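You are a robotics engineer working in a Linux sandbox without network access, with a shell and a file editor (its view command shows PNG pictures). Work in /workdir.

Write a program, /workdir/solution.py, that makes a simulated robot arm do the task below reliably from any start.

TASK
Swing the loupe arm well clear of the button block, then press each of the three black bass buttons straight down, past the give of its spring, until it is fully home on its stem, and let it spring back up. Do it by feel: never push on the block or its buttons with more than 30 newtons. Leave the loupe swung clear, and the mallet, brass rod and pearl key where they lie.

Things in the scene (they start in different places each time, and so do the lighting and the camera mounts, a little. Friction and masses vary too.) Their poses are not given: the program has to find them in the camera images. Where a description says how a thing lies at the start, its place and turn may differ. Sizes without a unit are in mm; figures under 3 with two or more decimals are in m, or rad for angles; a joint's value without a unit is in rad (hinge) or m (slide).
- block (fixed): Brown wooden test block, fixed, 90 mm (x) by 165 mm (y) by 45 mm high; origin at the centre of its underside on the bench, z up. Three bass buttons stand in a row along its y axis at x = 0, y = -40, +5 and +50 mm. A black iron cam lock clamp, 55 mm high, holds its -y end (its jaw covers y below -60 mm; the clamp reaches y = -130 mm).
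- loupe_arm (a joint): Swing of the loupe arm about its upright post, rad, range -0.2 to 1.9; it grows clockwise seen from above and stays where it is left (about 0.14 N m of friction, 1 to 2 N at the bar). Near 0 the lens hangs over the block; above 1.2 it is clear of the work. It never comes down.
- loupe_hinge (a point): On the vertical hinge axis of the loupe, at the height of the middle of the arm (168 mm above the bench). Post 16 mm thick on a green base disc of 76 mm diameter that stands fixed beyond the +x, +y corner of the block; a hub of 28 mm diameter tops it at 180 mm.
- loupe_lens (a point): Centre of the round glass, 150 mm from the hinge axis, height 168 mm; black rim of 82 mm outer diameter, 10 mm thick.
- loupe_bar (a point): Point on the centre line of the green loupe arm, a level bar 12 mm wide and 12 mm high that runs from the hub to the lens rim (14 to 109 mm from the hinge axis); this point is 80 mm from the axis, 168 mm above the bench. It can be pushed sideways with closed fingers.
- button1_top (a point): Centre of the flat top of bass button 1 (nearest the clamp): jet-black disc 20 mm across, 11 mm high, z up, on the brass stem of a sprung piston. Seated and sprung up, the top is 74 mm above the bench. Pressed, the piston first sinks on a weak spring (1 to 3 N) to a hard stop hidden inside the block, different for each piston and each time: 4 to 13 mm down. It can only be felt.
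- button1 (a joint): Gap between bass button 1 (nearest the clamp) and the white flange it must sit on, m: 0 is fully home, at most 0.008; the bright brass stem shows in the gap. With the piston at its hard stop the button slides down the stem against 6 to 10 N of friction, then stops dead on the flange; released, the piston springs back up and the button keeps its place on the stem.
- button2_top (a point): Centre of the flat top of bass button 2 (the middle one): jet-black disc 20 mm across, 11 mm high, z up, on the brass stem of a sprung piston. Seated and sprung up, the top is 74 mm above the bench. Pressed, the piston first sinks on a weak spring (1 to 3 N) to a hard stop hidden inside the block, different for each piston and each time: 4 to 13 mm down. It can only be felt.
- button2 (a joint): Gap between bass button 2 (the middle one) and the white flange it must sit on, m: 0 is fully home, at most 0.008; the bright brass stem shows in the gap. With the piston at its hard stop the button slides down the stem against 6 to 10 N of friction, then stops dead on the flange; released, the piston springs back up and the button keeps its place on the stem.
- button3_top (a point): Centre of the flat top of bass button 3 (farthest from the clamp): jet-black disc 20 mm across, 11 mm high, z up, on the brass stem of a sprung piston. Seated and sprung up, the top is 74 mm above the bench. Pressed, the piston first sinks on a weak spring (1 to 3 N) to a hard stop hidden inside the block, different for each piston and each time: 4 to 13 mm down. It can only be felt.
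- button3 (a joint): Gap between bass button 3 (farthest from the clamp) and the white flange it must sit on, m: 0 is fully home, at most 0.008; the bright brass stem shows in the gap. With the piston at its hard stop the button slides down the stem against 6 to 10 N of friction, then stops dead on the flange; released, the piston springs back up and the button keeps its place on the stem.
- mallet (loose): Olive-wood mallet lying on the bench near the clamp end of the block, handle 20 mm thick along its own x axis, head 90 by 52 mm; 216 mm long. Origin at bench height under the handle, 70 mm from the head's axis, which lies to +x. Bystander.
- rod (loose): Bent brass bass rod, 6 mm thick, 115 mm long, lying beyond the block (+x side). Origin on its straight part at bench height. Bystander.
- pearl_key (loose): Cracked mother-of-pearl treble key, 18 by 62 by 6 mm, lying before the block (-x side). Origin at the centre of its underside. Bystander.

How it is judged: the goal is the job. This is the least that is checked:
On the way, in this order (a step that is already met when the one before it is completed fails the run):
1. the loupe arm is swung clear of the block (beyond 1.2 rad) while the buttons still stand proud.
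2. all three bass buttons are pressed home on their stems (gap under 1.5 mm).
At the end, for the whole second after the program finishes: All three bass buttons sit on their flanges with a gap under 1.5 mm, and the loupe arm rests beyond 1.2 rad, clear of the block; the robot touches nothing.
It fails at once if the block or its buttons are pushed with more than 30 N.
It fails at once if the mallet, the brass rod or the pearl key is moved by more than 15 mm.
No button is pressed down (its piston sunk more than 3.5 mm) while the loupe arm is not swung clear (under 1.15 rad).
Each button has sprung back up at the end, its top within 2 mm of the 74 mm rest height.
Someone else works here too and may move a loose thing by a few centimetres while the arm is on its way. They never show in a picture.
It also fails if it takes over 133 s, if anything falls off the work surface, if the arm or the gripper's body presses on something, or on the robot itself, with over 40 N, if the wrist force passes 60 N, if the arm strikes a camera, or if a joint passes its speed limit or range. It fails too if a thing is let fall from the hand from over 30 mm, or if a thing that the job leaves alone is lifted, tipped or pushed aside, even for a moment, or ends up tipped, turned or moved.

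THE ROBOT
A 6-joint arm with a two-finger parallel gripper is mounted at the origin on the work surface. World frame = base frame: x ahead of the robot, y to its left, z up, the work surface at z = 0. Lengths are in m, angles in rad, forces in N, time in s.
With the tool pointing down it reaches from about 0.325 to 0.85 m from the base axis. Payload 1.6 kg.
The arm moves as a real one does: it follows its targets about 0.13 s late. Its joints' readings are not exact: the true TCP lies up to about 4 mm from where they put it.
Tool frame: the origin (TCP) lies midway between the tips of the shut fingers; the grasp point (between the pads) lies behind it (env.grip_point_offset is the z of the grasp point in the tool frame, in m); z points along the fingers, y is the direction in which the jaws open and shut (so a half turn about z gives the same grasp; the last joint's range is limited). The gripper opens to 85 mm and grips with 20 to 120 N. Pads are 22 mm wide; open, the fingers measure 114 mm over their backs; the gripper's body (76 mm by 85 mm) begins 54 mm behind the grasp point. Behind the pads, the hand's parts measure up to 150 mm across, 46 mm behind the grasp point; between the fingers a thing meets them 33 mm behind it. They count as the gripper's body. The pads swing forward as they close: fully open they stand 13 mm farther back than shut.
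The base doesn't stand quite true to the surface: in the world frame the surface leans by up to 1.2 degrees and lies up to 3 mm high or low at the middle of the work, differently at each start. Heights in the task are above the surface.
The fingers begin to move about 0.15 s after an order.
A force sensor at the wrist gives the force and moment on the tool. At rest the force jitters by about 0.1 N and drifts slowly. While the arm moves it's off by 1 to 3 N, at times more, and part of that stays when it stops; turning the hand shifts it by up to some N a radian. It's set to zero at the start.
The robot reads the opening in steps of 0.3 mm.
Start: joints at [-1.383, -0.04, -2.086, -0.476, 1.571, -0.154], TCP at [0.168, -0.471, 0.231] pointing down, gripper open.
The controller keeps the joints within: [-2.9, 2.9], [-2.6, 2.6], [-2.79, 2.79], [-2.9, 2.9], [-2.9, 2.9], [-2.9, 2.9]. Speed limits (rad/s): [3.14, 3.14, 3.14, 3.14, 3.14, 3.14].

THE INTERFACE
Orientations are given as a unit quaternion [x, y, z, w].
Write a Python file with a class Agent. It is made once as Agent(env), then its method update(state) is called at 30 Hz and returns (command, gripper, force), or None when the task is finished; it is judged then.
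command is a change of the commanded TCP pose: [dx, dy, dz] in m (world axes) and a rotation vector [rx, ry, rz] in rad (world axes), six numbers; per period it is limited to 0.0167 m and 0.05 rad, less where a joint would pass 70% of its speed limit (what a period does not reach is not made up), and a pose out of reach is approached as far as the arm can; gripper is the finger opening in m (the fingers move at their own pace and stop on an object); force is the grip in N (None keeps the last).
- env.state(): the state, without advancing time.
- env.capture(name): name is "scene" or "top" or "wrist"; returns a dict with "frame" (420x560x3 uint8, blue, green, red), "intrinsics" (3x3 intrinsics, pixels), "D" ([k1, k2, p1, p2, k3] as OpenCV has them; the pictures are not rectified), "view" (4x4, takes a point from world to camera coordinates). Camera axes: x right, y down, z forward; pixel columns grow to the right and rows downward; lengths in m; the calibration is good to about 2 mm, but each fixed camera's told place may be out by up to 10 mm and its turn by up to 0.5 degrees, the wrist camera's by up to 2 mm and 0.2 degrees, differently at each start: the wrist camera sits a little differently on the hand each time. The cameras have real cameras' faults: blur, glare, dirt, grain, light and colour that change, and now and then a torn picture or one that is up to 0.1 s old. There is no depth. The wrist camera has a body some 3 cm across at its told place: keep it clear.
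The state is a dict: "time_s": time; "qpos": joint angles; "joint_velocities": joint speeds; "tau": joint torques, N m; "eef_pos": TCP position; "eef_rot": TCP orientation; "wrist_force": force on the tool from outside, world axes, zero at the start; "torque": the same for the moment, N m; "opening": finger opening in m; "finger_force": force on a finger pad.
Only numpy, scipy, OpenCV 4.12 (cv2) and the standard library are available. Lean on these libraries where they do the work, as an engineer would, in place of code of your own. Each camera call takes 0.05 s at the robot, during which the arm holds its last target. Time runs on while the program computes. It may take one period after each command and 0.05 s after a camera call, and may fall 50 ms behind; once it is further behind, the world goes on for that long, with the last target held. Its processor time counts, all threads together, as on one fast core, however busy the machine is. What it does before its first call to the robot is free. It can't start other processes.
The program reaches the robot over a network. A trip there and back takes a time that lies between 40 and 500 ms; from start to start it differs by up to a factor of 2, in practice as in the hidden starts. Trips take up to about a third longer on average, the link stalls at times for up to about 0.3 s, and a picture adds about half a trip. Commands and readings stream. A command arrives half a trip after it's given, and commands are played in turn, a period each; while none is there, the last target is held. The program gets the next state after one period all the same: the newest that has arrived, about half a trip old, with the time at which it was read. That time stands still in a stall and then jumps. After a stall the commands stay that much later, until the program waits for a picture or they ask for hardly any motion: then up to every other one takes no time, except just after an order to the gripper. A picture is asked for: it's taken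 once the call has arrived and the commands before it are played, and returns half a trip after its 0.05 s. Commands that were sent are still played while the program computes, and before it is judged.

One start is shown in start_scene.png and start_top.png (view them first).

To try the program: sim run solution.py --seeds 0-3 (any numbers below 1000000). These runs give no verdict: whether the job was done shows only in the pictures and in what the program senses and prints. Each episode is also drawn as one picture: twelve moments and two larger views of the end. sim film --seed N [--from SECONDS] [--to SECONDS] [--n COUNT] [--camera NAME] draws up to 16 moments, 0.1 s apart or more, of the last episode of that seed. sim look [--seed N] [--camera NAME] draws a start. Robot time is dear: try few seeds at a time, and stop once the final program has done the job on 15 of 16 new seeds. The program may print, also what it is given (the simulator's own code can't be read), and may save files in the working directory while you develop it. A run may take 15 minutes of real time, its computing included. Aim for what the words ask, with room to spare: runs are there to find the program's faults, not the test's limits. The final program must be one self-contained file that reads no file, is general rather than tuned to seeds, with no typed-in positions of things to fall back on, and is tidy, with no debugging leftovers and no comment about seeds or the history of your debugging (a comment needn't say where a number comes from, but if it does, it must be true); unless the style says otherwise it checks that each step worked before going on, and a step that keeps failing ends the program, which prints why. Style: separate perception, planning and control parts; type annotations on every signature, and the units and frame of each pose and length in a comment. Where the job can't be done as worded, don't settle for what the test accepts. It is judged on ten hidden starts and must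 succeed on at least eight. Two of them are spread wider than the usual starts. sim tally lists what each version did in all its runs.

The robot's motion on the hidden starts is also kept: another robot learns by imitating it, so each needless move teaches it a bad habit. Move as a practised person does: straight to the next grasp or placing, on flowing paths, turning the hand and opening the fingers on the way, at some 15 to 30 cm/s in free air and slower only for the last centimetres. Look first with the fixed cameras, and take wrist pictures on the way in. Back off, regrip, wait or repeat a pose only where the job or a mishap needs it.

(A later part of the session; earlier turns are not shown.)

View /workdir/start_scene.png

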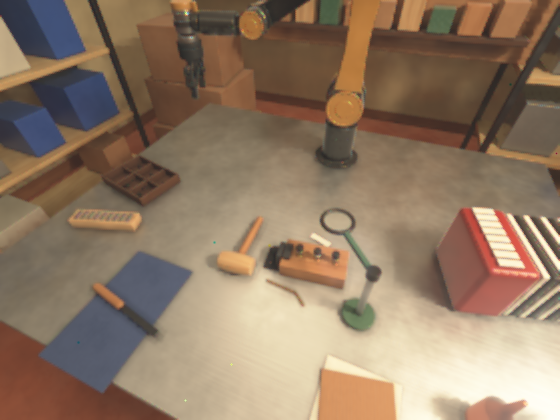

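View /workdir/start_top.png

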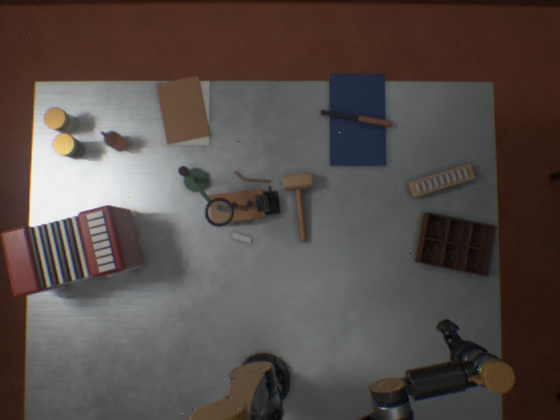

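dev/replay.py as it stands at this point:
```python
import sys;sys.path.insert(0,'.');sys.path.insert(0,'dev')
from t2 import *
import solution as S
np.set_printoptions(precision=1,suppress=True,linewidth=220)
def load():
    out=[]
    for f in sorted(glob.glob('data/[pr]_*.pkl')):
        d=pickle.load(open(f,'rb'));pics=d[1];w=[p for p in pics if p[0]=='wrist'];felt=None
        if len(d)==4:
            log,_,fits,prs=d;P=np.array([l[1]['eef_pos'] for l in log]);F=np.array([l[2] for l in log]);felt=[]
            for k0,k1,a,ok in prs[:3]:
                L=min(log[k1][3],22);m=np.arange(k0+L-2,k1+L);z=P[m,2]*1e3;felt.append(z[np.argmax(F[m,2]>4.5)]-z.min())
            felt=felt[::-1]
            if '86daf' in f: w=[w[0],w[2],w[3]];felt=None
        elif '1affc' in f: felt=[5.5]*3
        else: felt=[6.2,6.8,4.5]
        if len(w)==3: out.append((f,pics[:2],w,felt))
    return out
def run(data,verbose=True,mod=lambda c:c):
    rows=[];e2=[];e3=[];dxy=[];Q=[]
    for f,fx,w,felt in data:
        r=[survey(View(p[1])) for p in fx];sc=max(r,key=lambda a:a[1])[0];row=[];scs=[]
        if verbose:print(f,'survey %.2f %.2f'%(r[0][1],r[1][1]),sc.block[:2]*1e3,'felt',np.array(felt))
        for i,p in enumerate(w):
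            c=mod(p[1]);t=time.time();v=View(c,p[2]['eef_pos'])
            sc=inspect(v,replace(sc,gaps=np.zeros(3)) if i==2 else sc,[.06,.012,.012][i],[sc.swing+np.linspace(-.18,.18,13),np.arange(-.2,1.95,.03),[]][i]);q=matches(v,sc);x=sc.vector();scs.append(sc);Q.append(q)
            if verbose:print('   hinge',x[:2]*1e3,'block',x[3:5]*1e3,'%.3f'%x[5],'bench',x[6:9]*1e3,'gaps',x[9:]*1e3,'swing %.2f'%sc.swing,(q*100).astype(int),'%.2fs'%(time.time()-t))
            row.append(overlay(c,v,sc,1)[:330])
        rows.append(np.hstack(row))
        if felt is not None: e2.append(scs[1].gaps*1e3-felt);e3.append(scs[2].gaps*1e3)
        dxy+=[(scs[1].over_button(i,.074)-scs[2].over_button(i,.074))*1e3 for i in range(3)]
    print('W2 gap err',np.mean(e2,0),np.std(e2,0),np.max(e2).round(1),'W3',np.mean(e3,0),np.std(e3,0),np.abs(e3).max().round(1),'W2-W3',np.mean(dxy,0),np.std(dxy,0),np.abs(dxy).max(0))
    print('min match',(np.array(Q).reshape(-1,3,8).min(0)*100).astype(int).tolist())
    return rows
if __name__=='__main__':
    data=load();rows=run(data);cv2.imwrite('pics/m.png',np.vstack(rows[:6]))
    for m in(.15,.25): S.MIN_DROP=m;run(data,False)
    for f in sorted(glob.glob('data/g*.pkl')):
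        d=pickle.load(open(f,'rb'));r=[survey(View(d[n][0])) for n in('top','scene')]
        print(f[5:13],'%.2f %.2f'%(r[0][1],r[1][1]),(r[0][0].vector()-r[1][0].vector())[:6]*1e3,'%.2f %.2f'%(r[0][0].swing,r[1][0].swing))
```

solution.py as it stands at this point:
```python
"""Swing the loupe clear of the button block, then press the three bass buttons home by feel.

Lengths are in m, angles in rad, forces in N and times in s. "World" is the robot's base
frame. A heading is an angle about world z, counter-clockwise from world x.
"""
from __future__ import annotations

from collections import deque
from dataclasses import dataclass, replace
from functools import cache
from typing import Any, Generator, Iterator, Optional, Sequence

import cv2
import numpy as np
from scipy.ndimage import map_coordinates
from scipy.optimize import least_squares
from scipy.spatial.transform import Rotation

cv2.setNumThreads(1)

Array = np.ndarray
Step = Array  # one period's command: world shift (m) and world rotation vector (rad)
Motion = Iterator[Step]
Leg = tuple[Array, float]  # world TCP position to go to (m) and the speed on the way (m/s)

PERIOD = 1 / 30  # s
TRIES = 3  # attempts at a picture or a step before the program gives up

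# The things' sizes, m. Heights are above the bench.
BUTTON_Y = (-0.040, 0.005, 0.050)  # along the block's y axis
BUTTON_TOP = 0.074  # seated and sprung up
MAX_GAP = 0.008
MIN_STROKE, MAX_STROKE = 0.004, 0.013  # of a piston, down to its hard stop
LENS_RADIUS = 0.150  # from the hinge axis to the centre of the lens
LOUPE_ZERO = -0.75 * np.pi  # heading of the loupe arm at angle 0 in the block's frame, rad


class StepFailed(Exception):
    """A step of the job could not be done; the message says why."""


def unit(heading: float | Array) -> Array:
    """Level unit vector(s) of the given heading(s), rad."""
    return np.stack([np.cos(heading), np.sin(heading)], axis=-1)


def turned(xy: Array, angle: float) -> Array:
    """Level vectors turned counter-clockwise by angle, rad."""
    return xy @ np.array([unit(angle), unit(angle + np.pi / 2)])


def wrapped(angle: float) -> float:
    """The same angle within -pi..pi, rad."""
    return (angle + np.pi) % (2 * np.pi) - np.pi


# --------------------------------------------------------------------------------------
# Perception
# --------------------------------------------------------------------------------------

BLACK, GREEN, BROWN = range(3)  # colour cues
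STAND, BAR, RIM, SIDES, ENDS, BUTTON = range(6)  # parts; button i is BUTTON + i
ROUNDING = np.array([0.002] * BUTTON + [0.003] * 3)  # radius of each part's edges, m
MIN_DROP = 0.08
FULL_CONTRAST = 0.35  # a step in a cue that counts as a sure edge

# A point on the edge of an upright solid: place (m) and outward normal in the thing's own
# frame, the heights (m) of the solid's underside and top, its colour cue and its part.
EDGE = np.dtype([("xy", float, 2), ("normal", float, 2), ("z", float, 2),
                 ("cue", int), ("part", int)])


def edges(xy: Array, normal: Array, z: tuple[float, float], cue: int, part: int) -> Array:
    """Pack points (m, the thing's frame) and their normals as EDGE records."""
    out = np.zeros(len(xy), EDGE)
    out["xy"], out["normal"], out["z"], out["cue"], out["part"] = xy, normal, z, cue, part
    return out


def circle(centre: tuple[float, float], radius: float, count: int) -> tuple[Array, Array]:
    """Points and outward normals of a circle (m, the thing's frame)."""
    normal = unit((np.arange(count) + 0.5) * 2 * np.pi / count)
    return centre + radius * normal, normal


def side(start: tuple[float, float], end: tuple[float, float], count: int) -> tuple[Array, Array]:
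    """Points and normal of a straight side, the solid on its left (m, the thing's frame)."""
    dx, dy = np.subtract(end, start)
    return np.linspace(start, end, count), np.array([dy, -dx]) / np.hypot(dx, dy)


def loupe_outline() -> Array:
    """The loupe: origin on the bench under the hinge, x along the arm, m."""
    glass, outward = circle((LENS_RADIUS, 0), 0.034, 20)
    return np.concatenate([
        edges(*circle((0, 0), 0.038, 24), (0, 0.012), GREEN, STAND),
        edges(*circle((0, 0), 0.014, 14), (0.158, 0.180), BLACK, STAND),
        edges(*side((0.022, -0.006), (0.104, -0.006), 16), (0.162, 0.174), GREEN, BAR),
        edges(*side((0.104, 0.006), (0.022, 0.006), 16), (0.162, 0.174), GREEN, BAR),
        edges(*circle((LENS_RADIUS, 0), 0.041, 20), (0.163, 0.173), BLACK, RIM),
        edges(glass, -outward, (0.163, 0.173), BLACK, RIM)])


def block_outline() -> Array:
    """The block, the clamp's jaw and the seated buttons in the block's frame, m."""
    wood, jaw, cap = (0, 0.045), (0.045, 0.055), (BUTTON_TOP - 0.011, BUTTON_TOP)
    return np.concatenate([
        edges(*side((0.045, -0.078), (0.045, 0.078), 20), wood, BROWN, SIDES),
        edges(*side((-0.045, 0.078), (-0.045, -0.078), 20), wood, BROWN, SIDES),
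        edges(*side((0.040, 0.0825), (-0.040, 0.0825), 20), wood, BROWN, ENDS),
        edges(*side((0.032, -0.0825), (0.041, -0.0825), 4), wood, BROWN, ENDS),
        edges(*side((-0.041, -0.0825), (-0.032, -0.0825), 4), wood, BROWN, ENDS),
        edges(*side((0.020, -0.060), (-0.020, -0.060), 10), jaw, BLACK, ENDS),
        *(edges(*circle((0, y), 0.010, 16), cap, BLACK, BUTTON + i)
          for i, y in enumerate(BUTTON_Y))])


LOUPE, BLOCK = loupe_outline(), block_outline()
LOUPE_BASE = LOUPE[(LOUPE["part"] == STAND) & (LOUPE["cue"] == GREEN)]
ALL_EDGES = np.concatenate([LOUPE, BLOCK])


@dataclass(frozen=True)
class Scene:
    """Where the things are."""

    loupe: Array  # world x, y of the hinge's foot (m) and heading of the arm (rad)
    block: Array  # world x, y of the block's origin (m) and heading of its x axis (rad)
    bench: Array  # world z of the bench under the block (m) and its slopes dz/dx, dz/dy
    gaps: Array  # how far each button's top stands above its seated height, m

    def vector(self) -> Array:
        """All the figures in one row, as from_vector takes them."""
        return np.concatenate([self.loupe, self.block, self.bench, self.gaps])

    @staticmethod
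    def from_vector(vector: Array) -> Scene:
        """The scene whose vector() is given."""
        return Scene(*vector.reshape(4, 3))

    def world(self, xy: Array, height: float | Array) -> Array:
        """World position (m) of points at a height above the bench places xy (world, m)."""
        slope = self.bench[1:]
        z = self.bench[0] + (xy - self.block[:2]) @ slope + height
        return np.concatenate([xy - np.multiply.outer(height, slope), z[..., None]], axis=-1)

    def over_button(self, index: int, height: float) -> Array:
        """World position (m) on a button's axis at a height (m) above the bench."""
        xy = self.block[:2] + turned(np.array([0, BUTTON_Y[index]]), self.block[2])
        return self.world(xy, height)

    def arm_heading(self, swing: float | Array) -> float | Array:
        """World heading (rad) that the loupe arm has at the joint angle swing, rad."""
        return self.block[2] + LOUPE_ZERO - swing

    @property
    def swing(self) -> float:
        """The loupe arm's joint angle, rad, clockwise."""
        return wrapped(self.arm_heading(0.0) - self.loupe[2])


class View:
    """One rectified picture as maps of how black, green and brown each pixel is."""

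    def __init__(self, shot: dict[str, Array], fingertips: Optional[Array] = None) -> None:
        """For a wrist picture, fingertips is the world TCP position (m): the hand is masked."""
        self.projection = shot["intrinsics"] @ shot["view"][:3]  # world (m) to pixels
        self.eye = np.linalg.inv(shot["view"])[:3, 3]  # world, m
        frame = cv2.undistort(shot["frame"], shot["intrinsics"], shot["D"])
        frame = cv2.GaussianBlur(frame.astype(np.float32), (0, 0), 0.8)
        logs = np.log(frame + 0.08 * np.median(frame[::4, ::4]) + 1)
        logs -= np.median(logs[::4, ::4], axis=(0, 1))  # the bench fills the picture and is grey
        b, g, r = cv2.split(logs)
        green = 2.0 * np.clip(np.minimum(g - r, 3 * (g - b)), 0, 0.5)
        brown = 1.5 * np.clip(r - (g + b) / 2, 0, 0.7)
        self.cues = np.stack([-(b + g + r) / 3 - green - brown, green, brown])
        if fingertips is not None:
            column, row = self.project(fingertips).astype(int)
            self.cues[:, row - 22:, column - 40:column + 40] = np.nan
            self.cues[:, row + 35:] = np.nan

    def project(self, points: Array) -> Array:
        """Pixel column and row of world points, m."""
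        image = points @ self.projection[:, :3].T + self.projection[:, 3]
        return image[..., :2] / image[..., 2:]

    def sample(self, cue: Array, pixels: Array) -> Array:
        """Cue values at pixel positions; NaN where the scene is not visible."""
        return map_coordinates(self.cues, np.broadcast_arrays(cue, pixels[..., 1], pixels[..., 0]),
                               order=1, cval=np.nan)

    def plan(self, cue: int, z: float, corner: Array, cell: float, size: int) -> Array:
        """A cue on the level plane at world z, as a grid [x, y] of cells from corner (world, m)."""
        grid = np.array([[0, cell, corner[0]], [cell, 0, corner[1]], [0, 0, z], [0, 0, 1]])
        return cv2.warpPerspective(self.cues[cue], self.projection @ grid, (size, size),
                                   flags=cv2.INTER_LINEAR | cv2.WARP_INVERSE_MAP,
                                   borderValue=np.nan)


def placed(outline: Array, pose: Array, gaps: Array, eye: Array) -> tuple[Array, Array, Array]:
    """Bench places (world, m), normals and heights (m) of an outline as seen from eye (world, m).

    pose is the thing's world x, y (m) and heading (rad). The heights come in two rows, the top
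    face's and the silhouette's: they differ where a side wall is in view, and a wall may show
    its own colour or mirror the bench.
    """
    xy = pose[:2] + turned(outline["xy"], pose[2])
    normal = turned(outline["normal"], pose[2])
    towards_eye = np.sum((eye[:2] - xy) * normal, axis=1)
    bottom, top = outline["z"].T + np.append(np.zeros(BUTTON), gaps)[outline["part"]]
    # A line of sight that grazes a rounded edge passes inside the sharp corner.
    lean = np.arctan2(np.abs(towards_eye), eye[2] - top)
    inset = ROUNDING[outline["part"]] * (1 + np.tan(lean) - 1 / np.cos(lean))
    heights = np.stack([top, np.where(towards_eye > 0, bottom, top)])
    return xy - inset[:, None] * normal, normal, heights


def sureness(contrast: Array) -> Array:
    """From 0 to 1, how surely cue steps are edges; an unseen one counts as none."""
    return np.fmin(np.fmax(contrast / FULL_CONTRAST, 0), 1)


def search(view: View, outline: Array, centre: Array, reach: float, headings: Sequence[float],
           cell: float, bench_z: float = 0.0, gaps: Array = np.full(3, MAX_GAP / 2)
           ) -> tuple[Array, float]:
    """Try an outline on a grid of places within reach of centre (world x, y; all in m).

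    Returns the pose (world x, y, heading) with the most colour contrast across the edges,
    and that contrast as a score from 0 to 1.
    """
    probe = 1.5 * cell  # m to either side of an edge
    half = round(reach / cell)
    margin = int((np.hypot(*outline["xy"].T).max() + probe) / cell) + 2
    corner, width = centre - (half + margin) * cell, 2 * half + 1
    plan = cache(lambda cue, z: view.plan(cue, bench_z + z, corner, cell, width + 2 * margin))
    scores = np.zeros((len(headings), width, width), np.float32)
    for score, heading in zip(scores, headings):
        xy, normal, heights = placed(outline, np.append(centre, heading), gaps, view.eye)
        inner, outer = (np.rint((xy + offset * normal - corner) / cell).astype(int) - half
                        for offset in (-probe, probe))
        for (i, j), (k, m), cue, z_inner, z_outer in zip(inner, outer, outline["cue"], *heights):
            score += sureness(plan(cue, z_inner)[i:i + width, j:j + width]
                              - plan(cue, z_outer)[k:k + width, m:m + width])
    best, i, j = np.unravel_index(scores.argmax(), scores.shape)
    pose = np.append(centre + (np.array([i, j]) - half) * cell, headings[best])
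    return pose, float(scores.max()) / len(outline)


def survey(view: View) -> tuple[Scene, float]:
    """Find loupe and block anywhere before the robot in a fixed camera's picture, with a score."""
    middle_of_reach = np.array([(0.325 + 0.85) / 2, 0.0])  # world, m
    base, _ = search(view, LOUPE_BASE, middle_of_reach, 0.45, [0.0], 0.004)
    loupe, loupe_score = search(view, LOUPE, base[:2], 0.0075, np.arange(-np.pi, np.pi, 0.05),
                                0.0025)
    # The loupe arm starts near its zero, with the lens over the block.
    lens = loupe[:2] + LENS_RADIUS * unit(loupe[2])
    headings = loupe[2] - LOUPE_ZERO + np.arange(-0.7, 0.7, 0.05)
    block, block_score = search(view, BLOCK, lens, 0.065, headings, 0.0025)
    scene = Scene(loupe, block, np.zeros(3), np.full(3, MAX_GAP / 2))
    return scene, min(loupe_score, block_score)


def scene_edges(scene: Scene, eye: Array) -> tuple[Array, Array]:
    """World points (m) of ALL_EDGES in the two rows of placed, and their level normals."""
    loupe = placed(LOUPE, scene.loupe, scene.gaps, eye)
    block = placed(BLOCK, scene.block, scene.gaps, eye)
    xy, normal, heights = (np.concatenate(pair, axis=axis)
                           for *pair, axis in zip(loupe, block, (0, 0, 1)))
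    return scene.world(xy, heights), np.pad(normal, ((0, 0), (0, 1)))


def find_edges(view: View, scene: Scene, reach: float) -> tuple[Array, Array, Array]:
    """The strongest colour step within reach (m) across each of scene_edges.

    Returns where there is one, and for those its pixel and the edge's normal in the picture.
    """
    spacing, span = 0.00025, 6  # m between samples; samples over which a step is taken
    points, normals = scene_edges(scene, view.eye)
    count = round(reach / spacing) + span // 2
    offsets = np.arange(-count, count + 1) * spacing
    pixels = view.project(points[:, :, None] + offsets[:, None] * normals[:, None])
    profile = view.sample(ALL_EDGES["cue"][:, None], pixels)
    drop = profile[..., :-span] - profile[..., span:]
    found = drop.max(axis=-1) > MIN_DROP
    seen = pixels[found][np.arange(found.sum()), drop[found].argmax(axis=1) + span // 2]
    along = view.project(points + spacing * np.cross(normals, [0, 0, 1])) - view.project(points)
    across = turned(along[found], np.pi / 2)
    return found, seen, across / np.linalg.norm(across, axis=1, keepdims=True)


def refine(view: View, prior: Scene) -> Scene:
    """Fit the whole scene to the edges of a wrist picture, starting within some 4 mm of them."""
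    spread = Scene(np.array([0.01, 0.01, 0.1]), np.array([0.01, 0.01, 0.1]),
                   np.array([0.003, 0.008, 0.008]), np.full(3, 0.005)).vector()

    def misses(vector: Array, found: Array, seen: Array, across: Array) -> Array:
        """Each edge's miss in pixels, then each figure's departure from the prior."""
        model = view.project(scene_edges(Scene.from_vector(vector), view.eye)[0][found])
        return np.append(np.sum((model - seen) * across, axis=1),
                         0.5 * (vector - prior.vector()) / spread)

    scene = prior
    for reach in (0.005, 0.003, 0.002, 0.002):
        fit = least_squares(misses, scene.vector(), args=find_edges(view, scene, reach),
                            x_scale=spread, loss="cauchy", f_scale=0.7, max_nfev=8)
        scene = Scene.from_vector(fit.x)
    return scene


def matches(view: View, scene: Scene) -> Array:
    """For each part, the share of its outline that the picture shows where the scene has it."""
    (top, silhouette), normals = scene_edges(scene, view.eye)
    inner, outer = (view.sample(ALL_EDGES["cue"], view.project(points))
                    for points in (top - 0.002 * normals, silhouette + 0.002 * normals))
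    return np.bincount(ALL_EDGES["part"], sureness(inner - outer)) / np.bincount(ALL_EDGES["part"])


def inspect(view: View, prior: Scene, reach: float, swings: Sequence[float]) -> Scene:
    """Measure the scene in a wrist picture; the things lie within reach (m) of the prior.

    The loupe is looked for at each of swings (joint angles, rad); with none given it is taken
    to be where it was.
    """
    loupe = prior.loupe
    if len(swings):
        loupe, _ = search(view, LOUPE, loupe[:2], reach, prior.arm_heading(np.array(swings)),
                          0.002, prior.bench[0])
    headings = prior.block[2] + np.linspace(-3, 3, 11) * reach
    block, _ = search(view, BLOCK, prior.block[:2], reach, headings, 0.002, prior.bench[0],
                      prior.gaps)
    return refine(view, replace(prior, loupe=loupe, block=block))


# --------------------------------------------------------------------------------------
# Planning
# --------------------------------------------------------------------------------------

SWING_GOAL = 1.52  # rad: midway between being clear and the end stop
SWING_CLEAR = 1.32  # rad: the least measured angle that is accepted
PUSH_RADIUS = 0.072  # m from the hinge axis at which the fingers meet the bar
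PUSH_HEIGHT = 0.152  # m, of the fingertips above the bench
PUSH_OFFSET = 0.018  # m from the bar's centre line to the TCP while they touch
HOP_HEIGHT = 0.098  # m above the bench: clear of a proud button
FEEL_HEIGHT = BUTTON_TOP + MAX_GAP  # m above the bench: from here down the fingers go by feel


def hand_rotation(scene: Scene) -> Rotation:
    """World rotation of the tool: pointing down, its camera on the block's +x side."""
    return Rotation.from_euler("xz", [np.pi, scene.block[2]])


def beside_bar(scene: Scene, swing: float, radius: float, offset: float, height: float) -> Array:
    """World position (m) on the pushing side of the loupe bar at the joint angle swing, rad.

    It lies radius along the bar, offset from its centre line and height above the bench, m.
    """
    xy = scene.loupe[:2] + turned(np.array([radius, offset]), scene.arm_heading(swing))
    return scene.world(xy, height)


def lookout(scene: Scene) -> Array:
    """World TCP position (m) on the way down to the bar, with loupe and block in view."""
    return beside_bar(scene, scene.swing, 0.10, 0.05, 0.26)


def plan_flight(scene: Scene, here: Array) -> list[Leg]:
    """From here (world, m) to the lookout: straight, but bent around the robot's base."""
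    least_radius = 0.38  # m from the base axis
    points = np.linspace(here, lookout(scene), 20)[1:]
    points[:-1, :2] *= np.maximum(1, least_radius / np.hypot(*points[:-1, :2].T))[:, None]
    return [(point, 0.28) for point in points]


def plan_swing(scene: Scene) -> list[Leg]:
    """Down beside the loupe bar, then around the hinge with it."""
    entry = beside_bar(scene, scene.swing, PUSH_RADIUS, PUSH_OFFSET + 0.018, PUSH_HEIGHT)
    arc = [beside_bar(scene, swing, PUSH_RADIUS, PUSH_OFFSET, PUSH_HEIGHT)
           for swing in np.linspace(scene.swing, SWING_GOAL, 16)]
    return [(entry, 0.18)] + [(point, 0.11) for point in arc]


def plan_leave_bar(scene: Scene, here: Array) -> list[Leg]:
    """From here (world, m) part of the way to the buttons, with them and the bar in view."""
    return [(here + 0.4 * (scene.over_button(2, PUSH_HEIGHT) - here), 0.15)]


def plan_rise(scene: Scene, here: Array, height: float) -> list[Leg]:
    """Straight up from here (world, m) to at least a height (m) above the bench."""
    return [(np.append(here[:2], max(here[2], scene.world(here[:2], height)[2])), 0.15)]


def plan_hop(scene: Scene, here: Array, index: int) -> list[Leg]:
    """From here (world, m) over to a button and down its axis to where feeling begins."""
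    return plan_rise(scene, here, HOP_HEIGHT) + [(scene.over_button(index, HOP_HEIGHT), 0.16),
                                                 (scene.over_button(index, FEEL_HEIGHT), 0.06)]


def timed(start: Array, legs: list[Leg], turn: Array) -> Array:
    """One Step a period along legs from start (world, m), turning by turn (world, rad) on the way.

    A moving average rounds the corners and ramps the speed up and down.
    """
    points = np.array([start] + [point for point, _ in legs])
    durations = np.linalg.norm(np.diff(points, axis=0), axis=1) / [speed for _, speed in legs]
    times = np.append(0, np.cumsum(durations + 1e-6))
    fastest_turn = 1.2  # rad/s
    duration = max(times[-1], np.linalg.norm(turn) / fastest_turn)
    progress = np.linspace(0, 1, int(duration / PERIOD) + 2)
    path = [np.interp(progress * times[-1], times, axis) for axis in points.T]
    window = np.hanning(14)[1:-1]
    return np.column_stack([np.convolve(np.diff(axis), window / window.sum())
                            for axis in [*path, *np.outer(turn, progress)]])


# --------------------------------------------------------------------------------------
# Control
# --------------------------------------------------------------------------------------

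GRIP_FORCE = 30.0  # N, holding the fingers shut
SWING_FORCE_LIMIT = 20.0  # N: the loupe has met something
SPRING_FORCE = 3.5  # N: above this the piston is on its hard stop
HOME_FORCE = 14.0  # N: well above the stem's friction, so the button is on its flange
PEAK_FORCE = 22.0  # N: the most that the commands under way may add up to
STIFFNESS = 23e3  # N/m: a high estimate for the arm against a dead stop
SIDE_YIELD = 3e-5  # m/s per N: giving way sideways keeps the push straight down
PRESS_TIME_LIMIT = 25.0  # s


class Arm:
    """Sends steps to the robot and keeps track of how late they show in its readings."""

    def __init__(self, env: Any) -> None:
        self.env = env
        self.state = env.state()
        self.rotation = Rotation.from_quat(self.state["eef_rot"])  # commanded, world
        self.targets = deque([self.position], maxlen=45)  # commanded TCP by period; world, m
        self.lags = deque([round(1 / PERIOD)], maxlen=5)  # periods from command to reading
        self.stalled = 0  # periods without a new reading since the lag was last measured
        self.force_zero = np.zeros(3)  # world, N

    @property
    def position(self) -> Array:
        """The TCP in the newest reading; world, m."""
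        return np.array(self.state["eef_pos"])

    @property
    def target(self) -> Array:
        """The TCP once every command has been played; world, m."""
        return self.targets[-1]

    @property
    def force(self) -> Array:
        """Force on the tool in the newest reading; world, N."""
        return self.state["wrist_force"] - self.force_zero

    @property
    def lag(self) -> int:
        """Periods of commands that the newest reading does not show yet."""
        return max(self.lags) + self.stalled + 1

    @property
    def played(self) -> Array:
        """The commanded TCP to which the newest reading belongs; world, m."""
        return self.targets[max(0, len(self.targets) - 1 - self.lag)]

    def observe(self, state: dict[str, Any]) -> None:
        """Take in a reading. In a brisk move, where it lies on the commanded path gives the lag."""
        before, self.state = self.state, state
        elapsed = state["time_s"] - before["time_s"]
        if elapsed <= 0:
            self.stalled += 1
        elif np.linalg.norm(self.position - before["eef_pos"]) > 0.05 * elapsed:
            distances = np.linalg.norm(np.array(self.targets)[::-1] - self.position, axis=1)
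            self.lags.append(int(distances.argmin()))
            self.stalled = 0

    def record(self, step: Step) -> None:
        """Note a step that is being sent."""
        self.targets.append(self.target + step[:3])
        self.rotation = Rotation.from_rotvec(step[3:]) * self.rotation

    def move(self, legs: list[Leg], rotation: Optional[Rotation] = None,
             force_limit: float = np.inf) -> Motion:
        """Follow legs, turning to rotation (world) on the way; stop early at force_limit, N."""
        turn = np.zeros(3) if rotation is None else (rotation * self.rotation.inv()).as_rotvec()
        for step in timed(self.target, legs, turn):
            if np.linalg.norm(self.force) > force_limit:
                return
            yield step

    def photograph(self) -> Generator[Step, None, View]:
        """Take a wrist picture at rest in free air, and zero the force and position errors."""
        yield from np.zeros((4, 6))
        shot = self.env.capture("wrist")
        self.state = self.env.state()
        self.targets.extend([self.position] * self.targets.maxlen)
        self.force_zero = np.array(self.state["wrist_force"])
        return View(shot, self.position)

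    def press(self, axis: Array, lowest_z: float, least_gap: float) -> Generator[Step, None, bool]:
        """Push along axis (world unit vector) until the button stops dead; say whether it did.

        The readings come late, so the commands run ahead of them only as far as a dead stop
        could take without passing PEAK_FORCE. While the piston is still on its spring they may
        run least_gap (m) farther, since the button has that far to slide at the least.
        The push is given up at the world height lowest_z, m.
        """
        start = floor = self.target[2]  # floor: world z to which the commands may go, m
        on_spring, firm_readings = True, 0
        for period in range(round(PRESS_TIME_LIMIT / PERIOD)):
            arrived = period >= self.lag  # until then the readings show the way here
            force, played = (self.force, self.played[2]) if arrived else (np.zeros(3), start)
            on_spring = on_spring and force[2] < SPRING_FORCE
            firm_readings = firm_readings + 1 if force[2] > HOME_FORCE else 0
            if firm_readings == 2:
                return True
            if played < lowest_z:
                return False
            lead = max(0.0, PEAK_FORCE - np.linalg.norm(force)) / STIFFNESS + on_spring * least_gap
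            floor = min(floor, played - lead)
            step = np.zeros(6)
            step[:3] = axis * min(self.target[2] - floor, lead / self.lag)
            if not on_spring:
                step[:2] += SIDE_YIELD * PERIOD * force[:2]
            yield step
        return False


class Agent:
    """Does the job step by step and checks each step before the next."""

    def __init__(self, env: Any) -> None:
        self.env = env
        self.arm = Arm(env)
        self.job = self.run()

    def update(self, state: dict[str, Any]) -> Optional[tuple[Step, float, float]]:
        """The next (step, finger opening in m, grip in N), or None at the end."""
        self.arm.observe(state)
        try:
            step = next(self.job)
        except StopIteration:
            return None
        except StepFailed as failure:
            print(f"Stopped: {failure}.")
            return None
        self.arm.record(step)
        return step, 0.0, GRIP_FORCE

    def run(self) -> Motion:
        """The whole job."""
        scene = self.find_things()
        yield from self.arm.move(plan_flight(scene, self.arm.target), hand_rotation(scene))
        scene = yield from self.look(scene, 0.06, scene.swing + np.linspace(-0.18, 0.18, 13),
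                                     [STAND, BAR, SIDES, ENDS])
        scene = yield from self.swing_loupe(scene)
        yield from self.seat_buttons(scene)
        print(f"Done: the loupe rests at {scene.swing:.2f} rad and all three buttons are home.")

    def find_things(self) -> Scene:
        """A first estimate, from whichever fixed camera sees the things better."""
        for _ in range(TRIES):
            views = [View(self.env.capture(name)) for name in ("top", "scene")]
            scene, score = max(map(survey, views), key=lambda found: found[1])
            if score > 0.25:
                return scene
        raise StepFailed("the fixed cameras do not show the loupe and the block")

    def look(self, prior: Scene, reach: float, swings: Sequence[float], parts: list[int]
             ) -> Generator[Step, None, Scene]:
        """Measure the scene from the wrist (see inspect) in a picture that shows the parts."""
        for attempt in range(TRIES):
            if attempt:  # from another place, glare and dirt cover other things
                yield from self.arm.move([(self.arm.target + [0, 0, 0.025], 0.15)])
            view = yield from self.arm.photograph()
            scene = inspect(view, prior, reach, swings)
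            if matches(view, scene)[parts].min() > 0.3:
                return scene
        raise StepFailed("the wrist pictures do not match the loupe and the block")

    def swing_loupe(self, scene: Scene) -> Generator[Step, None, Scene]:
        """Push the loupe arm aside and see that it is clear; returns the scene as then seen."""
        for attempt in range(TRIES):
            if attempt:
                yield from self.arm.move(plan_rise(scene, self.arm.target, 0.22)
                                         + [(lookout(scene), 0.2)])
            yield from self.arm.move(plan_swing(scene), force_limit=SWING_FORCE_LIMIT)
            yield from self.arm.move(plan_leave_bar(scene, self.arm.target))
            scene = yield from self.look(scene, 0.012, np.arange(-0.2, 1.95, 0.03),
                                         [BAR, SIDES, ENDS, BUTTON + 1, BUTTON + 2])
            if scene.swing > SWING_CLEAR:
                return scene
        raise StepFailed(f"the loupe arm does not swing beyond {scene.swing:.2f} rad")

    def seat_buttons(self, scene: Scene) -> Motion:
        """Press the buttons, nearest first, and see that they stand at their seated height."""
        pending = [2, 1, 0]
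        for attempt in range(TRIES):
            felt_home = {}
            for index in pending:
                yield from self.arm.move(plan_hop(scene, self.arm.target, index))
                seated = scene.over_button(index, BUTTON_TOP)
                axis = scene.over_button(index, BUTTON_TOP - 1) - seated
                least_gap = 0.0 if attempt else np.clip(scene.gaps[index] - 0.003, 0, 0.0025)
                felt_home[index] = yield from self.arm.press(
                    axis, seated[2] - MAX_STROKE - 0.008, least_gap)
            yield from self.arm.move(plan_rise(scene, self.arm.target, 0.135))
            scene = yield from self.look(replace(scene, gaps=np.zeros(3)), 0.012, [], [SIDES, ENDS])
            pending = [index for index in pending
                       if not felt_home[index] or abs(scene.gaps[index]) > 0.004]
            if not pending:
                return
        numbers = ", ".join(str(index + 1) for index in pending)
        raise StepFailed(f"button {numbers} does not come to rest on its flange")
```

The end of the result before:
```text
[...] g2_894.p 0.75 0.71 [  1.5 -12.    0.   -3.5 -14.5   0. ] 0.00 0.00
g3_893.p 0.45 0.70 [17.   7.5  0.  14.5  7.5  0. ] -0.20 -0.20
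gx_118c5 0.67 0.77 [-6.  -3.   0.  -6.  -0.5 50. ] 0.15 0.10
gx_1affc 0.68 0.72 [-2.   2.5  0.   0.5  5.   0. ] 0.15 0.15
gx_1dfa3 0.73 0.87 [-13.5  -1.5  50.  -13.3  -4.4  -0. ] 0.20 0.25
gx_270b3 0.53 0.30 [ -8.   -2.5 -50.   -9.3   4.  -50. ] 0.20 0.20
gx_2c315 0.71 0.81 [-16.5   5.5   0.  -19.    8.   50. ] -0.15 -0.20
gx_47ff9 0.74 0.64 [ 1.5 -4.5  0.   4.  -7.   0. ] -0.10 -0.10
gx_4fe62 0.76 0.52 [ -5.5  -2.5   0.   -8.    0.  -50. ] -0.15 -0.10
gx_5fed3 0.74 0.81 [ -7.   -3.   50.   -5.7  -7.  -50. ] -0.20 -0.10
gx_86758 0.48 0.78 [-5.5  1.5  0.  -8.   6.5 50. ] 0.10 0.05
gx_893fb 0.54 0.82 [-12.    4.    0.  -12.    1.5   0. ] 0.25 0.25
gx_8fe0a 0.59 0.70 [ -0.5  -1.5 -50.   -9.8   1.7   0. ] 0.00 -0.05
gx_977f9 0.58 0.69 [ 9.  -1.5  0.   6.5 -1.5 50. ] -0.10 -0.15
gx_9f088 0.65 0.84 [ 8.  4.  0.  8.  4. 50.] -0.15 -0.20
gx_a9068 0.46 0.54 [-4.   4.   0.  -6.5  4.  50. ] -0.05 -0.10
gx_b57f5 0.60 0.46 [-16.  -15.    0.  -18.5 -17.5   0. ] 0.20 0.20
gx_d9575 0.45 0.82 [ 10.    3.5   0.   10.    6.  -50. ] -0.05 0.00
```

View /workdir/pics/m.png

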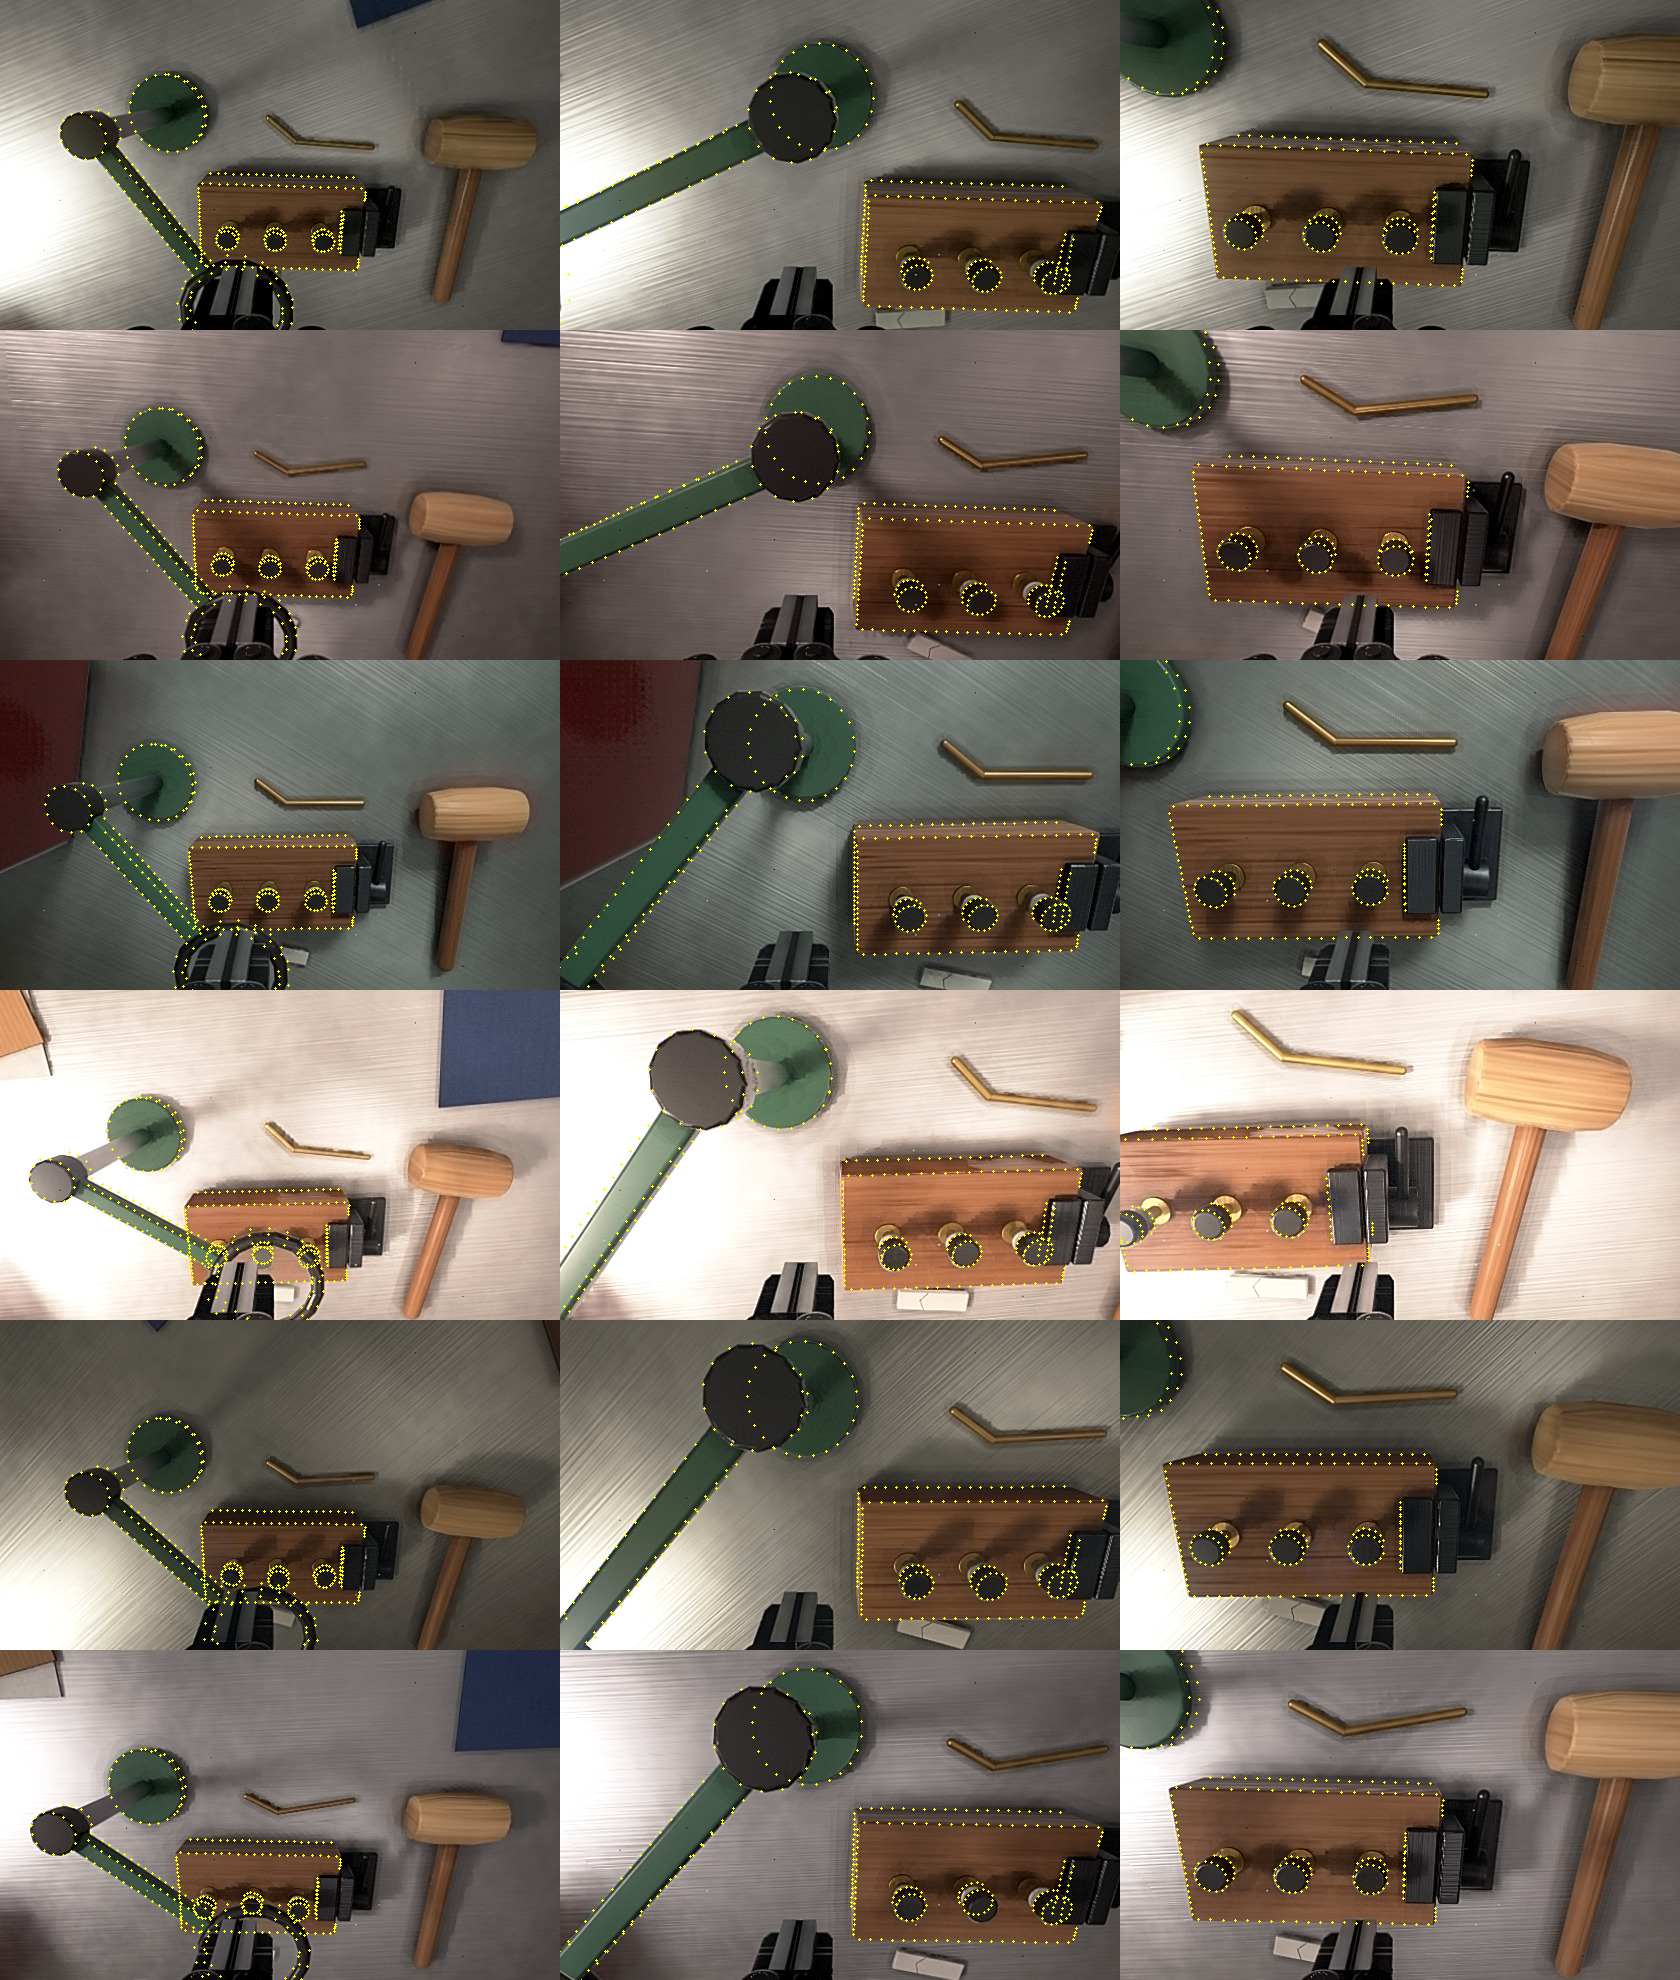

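```bash
cd /workdir; python3 - <<'E'
s=open('solution.py').read()
def rep(a,b):
    global s
    assert s.count(a)==1,a
    s=s.replace(a,b)
rep("MIN_DROP = 0.08\n","LEAST_CONTRAST = 0.15  # a step in a cue that counts as an edge at all\n")
rep("> MIN_DROP","> LEAST_CONTRAST")
rep('''           cell: float, bench_z: float = 0.0, gaps: Array = np.full(3, MAX_GAP / 2)
           ) -> tuple[Array, float]:''','''           cell: float, bench_z: float = 0.0) -> tuple[Array, float]:''')
rep("np.append(centre, heading), gaps, view.eye)","np.append(centre, heading), MID_GAPS, view.eye)")
rep("np.zeros(3), np.full(3, MAX_GAP / 2))","np.zeros(3), MID_GAPS)")
rep('''0.002, prior.bench[0],
                      prior.gaps)
    return refine(view, replace(prior, loupe=loupe, block=block))''','''0.002, prior.bench[0])
    return refine(view, Scene(loupe, block, prior.bench, MID_GAPS))''')
rep("import dataclass, replace","import dataclass")
rep("replace(scene, gaps=np.zeros(3))","scene")
rep("\n# A point on the edge of","MID_GAPS = np.full(3, MAX_GAP / 2)  # m: where each fit of the buttons' heights starts\n\n# A point on the edge of")
rep("FEEL_HEIGHT = BUTTON_TOP + MAX_GAP  #","FEEL_HEIGHT = 0.084  #")
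rep("PEAK_FORCE = 22.0","PEAK_FORCE = 24.0")
rep("PRESS_TIME_LIMIT = 25.0","PRESS_TIME_LIMIT = 30.0")
rep("np.clip(scene.gaps[index] - 0.003, 0, 0.0025)","np.clip(scene.gaps[index] - 0.0022, 0, 0.003)")
rep("MIN_STROKE, MAX_STROKE = 0.004, 0.013","MAX_STROKE = 0.013")
open('solution.py','w').write(s)
E
sed -i 's|replace(sc,gaps=np.zeros(3)) if i==2 else sc|sc|; /for m in(.15/d' dev/replay.py
cat > dev/stress.py <<'E'
import sys;sys.path.insert(0,'.');sys.path.insert(0,'dev')
from replay import *
rng=np.random.default_rng(0)
data=load();run(data,False)
def corrupt(c,kind):
    f=c['frame'].astype(np.float32)
    if kind=='smudge':
        y,x=np.mgrid[:420,:560];m=np.exp(-((x-rng.uniform(150,520))**2+(y-rng.uniform(120,280))**2)/2/55**2)[...,None]
        f=f*(1-m)+m*(.35*cv2.GaussianBlur(f,(0,0),3)+.65*np.median(f,axis=(0,1)))
    if kind=='blur': f=cv2.GaussianBlur(f,(0,0),2.2)
    if kind=='dark': f=f*.4+rng.normal(0,5,f.shape)
    if kind=='bright': f=f*1.6+25
    if kind=='tear': r=rng.integers(150,290);f[r:]=np.roll(f[r:],rng.choice([-1,1])*rng.integers(4,25),axis=1)
    return dict(c,frame=np.clip(f,0,255).astype(np.uint8))
PARTS=[[STAND,BAR,SIDES,ENDS],[BAR,SIDES,ENDS,5,6,7],[SIDES,ENDS,5,6,7]]
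def ins(c,p,sc,i):
    v=View(c,p[2]['eef_pos']);s=inspect(v,sc,[.06,.012,.012][i],[sc.swing+np.linspace(-.18,.18,13),np.arange(-.2,1.95,.03),[]][i]);return s,matches(v,s)[PARTS[i]]
ref=[]
for f,fx,w,felt in data[:8]:
    if '86daf' in f: w=w[:2]
    sc=max([survey(View(p[1])) for p in fx],key=lambda a:a[1])[0]
    for i,p in enumerate(w): s,q=ins(p[1],p,sc,i);ref.append((i,p,sc,s));sc=s
for kind in('none','smudge','blur','dark','bright','tear'):
  for I in range(3):
    R=[]
    for i,p,pr,s0 in ref:
      if i==I:
       for k in range(3 if kind in('smudge','tear') else 1):
        s,q=ins(corrupt(p[1],kind),p,pr,i);e=np.array([s.over_button(j,.074)-s0.over_button(j,.074) for j in range(3)])*1e3
        R.append([q.min(),q.mean(),np.hypot(*e[:,:2].T).max(),np.abs(e[:,2]).max(),np.abs(s.gaps-s0.gaps).max()*1e3*(i>0),abs(s.swing-s0.swing)*100*(i<2),np.linalg.norm(s.loupe[:2]-s0.loupe[:2])*1e3*(i<2)])
    R=np.array(R);ok=(R[:,0]>.25)&(R[:,1]>.6)
    print(kind,'W%d'%(I+1),'accepted %d/%d'%(ok.sum(),len(R)),'min q %.2f %.2f'%tuple(R[:,:2].min(0)),'max err xy,z,gap,swing(crad),hinge',R[ok,2:].max(0) if ok.any() else '')
E
python3 dev/stress.py
python3 - <<'E'
import pickle,numpy as np
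np.set_printoptions(precision=1,suppress=True,linewidth=220)
log,pics,fits,prs=pickle.load(open('/workdir/data/r_86daf.pkl','rb'))
C=np.array([l[0] for l in log])[:,2]*1e3;P=np.array([l[1]['eef_pos'] for l in log])[:,2]*1e3;T=np.array([l[1]['time_s'] for l in log])
print('stalls',np.flatnonzero(np.diff(T)<=0),[p[:2] for p in prs])
k0,k1=prs[3][:2]
print([(k,log[k][3],int(np.argmin(np.abs(C[k:k-45:-1]-P[k])))) for k in range(k0+30,k1,20)])
E
```

```text
W2 gap err [ 0.2 -0.3 -0.4] [0.2 0.2 0.8] 0.6 W3 [-0.4 -0.1  0.1] [0.9 0.6 0.7] 1.9 W2-W3 [-0.8 -0.1 -0.9] [0.4 1.  1.3] [1.7 2.2 3.7]
min match [[90, 70, 14, 61, 71, 70, 0, 0], [52, 62, 0, 96, 85, 62, 100, 99], [0, 0, 0, 74, 33, 94, 86, 56]]
none W1 accepted 6/6 min q 0.61 0.78 max err xy,z,gap,swing(crad),hinge [0. 0. 0. 0. 0.]
none W2 accepted 6/6 min q 0.63 0.86 max err xy,z,gap,swing(crad),hinge [0. 0. 0. 0. 0.]
none W3 accepted 5/5 min q 0.66 0.84 max err xy,z,gap,swing(crad),hinge [0. 0. 0. 0. 0.]
smudge W1 accepted 18/18 min q 0.47 0.67 max err xy,z,gap,swing(crad),hinge [4.1 2.3 0.  2.3 4.1]
smudge W2 accepted 18/18 min q 0.62 0.76 max err xy,z,gap,swing(crad),hinge [1.4 1.4 0.7 0.6 0.5]
smudge W3 accepted 15/15 min q 0.62 0.72 max err xy,z,gap,swing(crad),hinge [0.4 0.8 8.4 0.  0. ]
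blur W1 accepted 6/6 min q 0.48 0.68 max err xy,z,gap,swing(crad),hinge [10.   2.8  0.   8.9  1.3]
blur W2 accepted 6/6 min q 0.59 0.86 max err xy,z,gap,swing(crad),hinge [4.4 4.1 4.2 3.  1.1]
blur W3 accepted 5/5 min q 0.69 0.83 max err xy,z,gap,swing(crad),hinge [1.  2.  3.3 0.  0. ]
dark W1 accepted 6/6 min q 0.55 0.61 max err xy,z,gap,swing(crad),hinge [3.1 6.1 0.  2.5 3.4]
dark W2 accepted 6/6 min q 0.47 0.83 max err xy,z,gap,swing(crad),hinge [1.1 1.4 3.  1.2 1.4]
dark W3 accepted 5/5 min q 0.64 0.83 max err xy,z,gap,swing(crad),hinge [0.7 1.7 2.1 0.  0. ]
bright W1 accepted 5/6 min q 0.32 0.53 max err xy,z,gap,swing(crad),hinge [4.3 0.9 0.  0.8 0.9]
bright W2 accepted 5/6 min q 0.05 0.69 max err xy,z,gap,swing(crad),hinge [5.4 5.7 2.5 2.1 1.2]
bright W3 accepted 5/5 min q 0.54 0.79 max err xy,z,gap,swing(crad),hinge [0.5 0.7 1.1 0.  0. ]
tear W1 accepted 18/18 min q 0.38 0.64 max err xy,z,gap,swing(crad),hinge [23.1  4.1  0.  19.  21.8]
tear W2 accepted 17/18 min q 0.07 0.50 max err xy,z,gap,swing(crad),hinge [18.2  2.5  3.6  9.8  1.1]
tear W3 accepted 15/15 min q 0.36 0.75 max err xy,z,gap,swing(crad),hinge [14.1  3.8  3.   0.   0. ]
stalls [ 683  684  685  686  687  780  781  782  783 1397 1398 1399 1700 2215 2216 2217 2218 2219 2220 2221 2233 2234 2235] [(249, 494), (528, 857), (892, 1585), (1643, 2393), (2451, 3148)]
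[(1673, 20, 28), (1693, 20, 27), (1713, 21, 27), (1733, 21, 28), (1753, 21, 28), (1773, 21, 29), (1793, 21, 28), (1813, 21, 28), (1833, 21, 28), (1853, 21, 28), (1873, 21, 28), (1893, 21, 28), (1913, 21, 29), (1933, 21, 28), (1953, 21, 28), (1973, 21, 28), (1993, 21, 27), (2013, 21, 27), (2033, 21, 28), (2053, 21, 28), (2073, 21, 28), (2093, 21, 28), (2113, 21, 28), (2133, 21, 28), (2153, 21, 28), (2173, 21, 28), (2193, 21, 28), (2213, 21, 28), (2233, 28, 34), (2253, 31, 31), (2273, 31, 33), (2293, 31, 31), (2313, 31, 32), (2333, 31, 31), (2353, 31, 31), (2373, 31, 31)]
```

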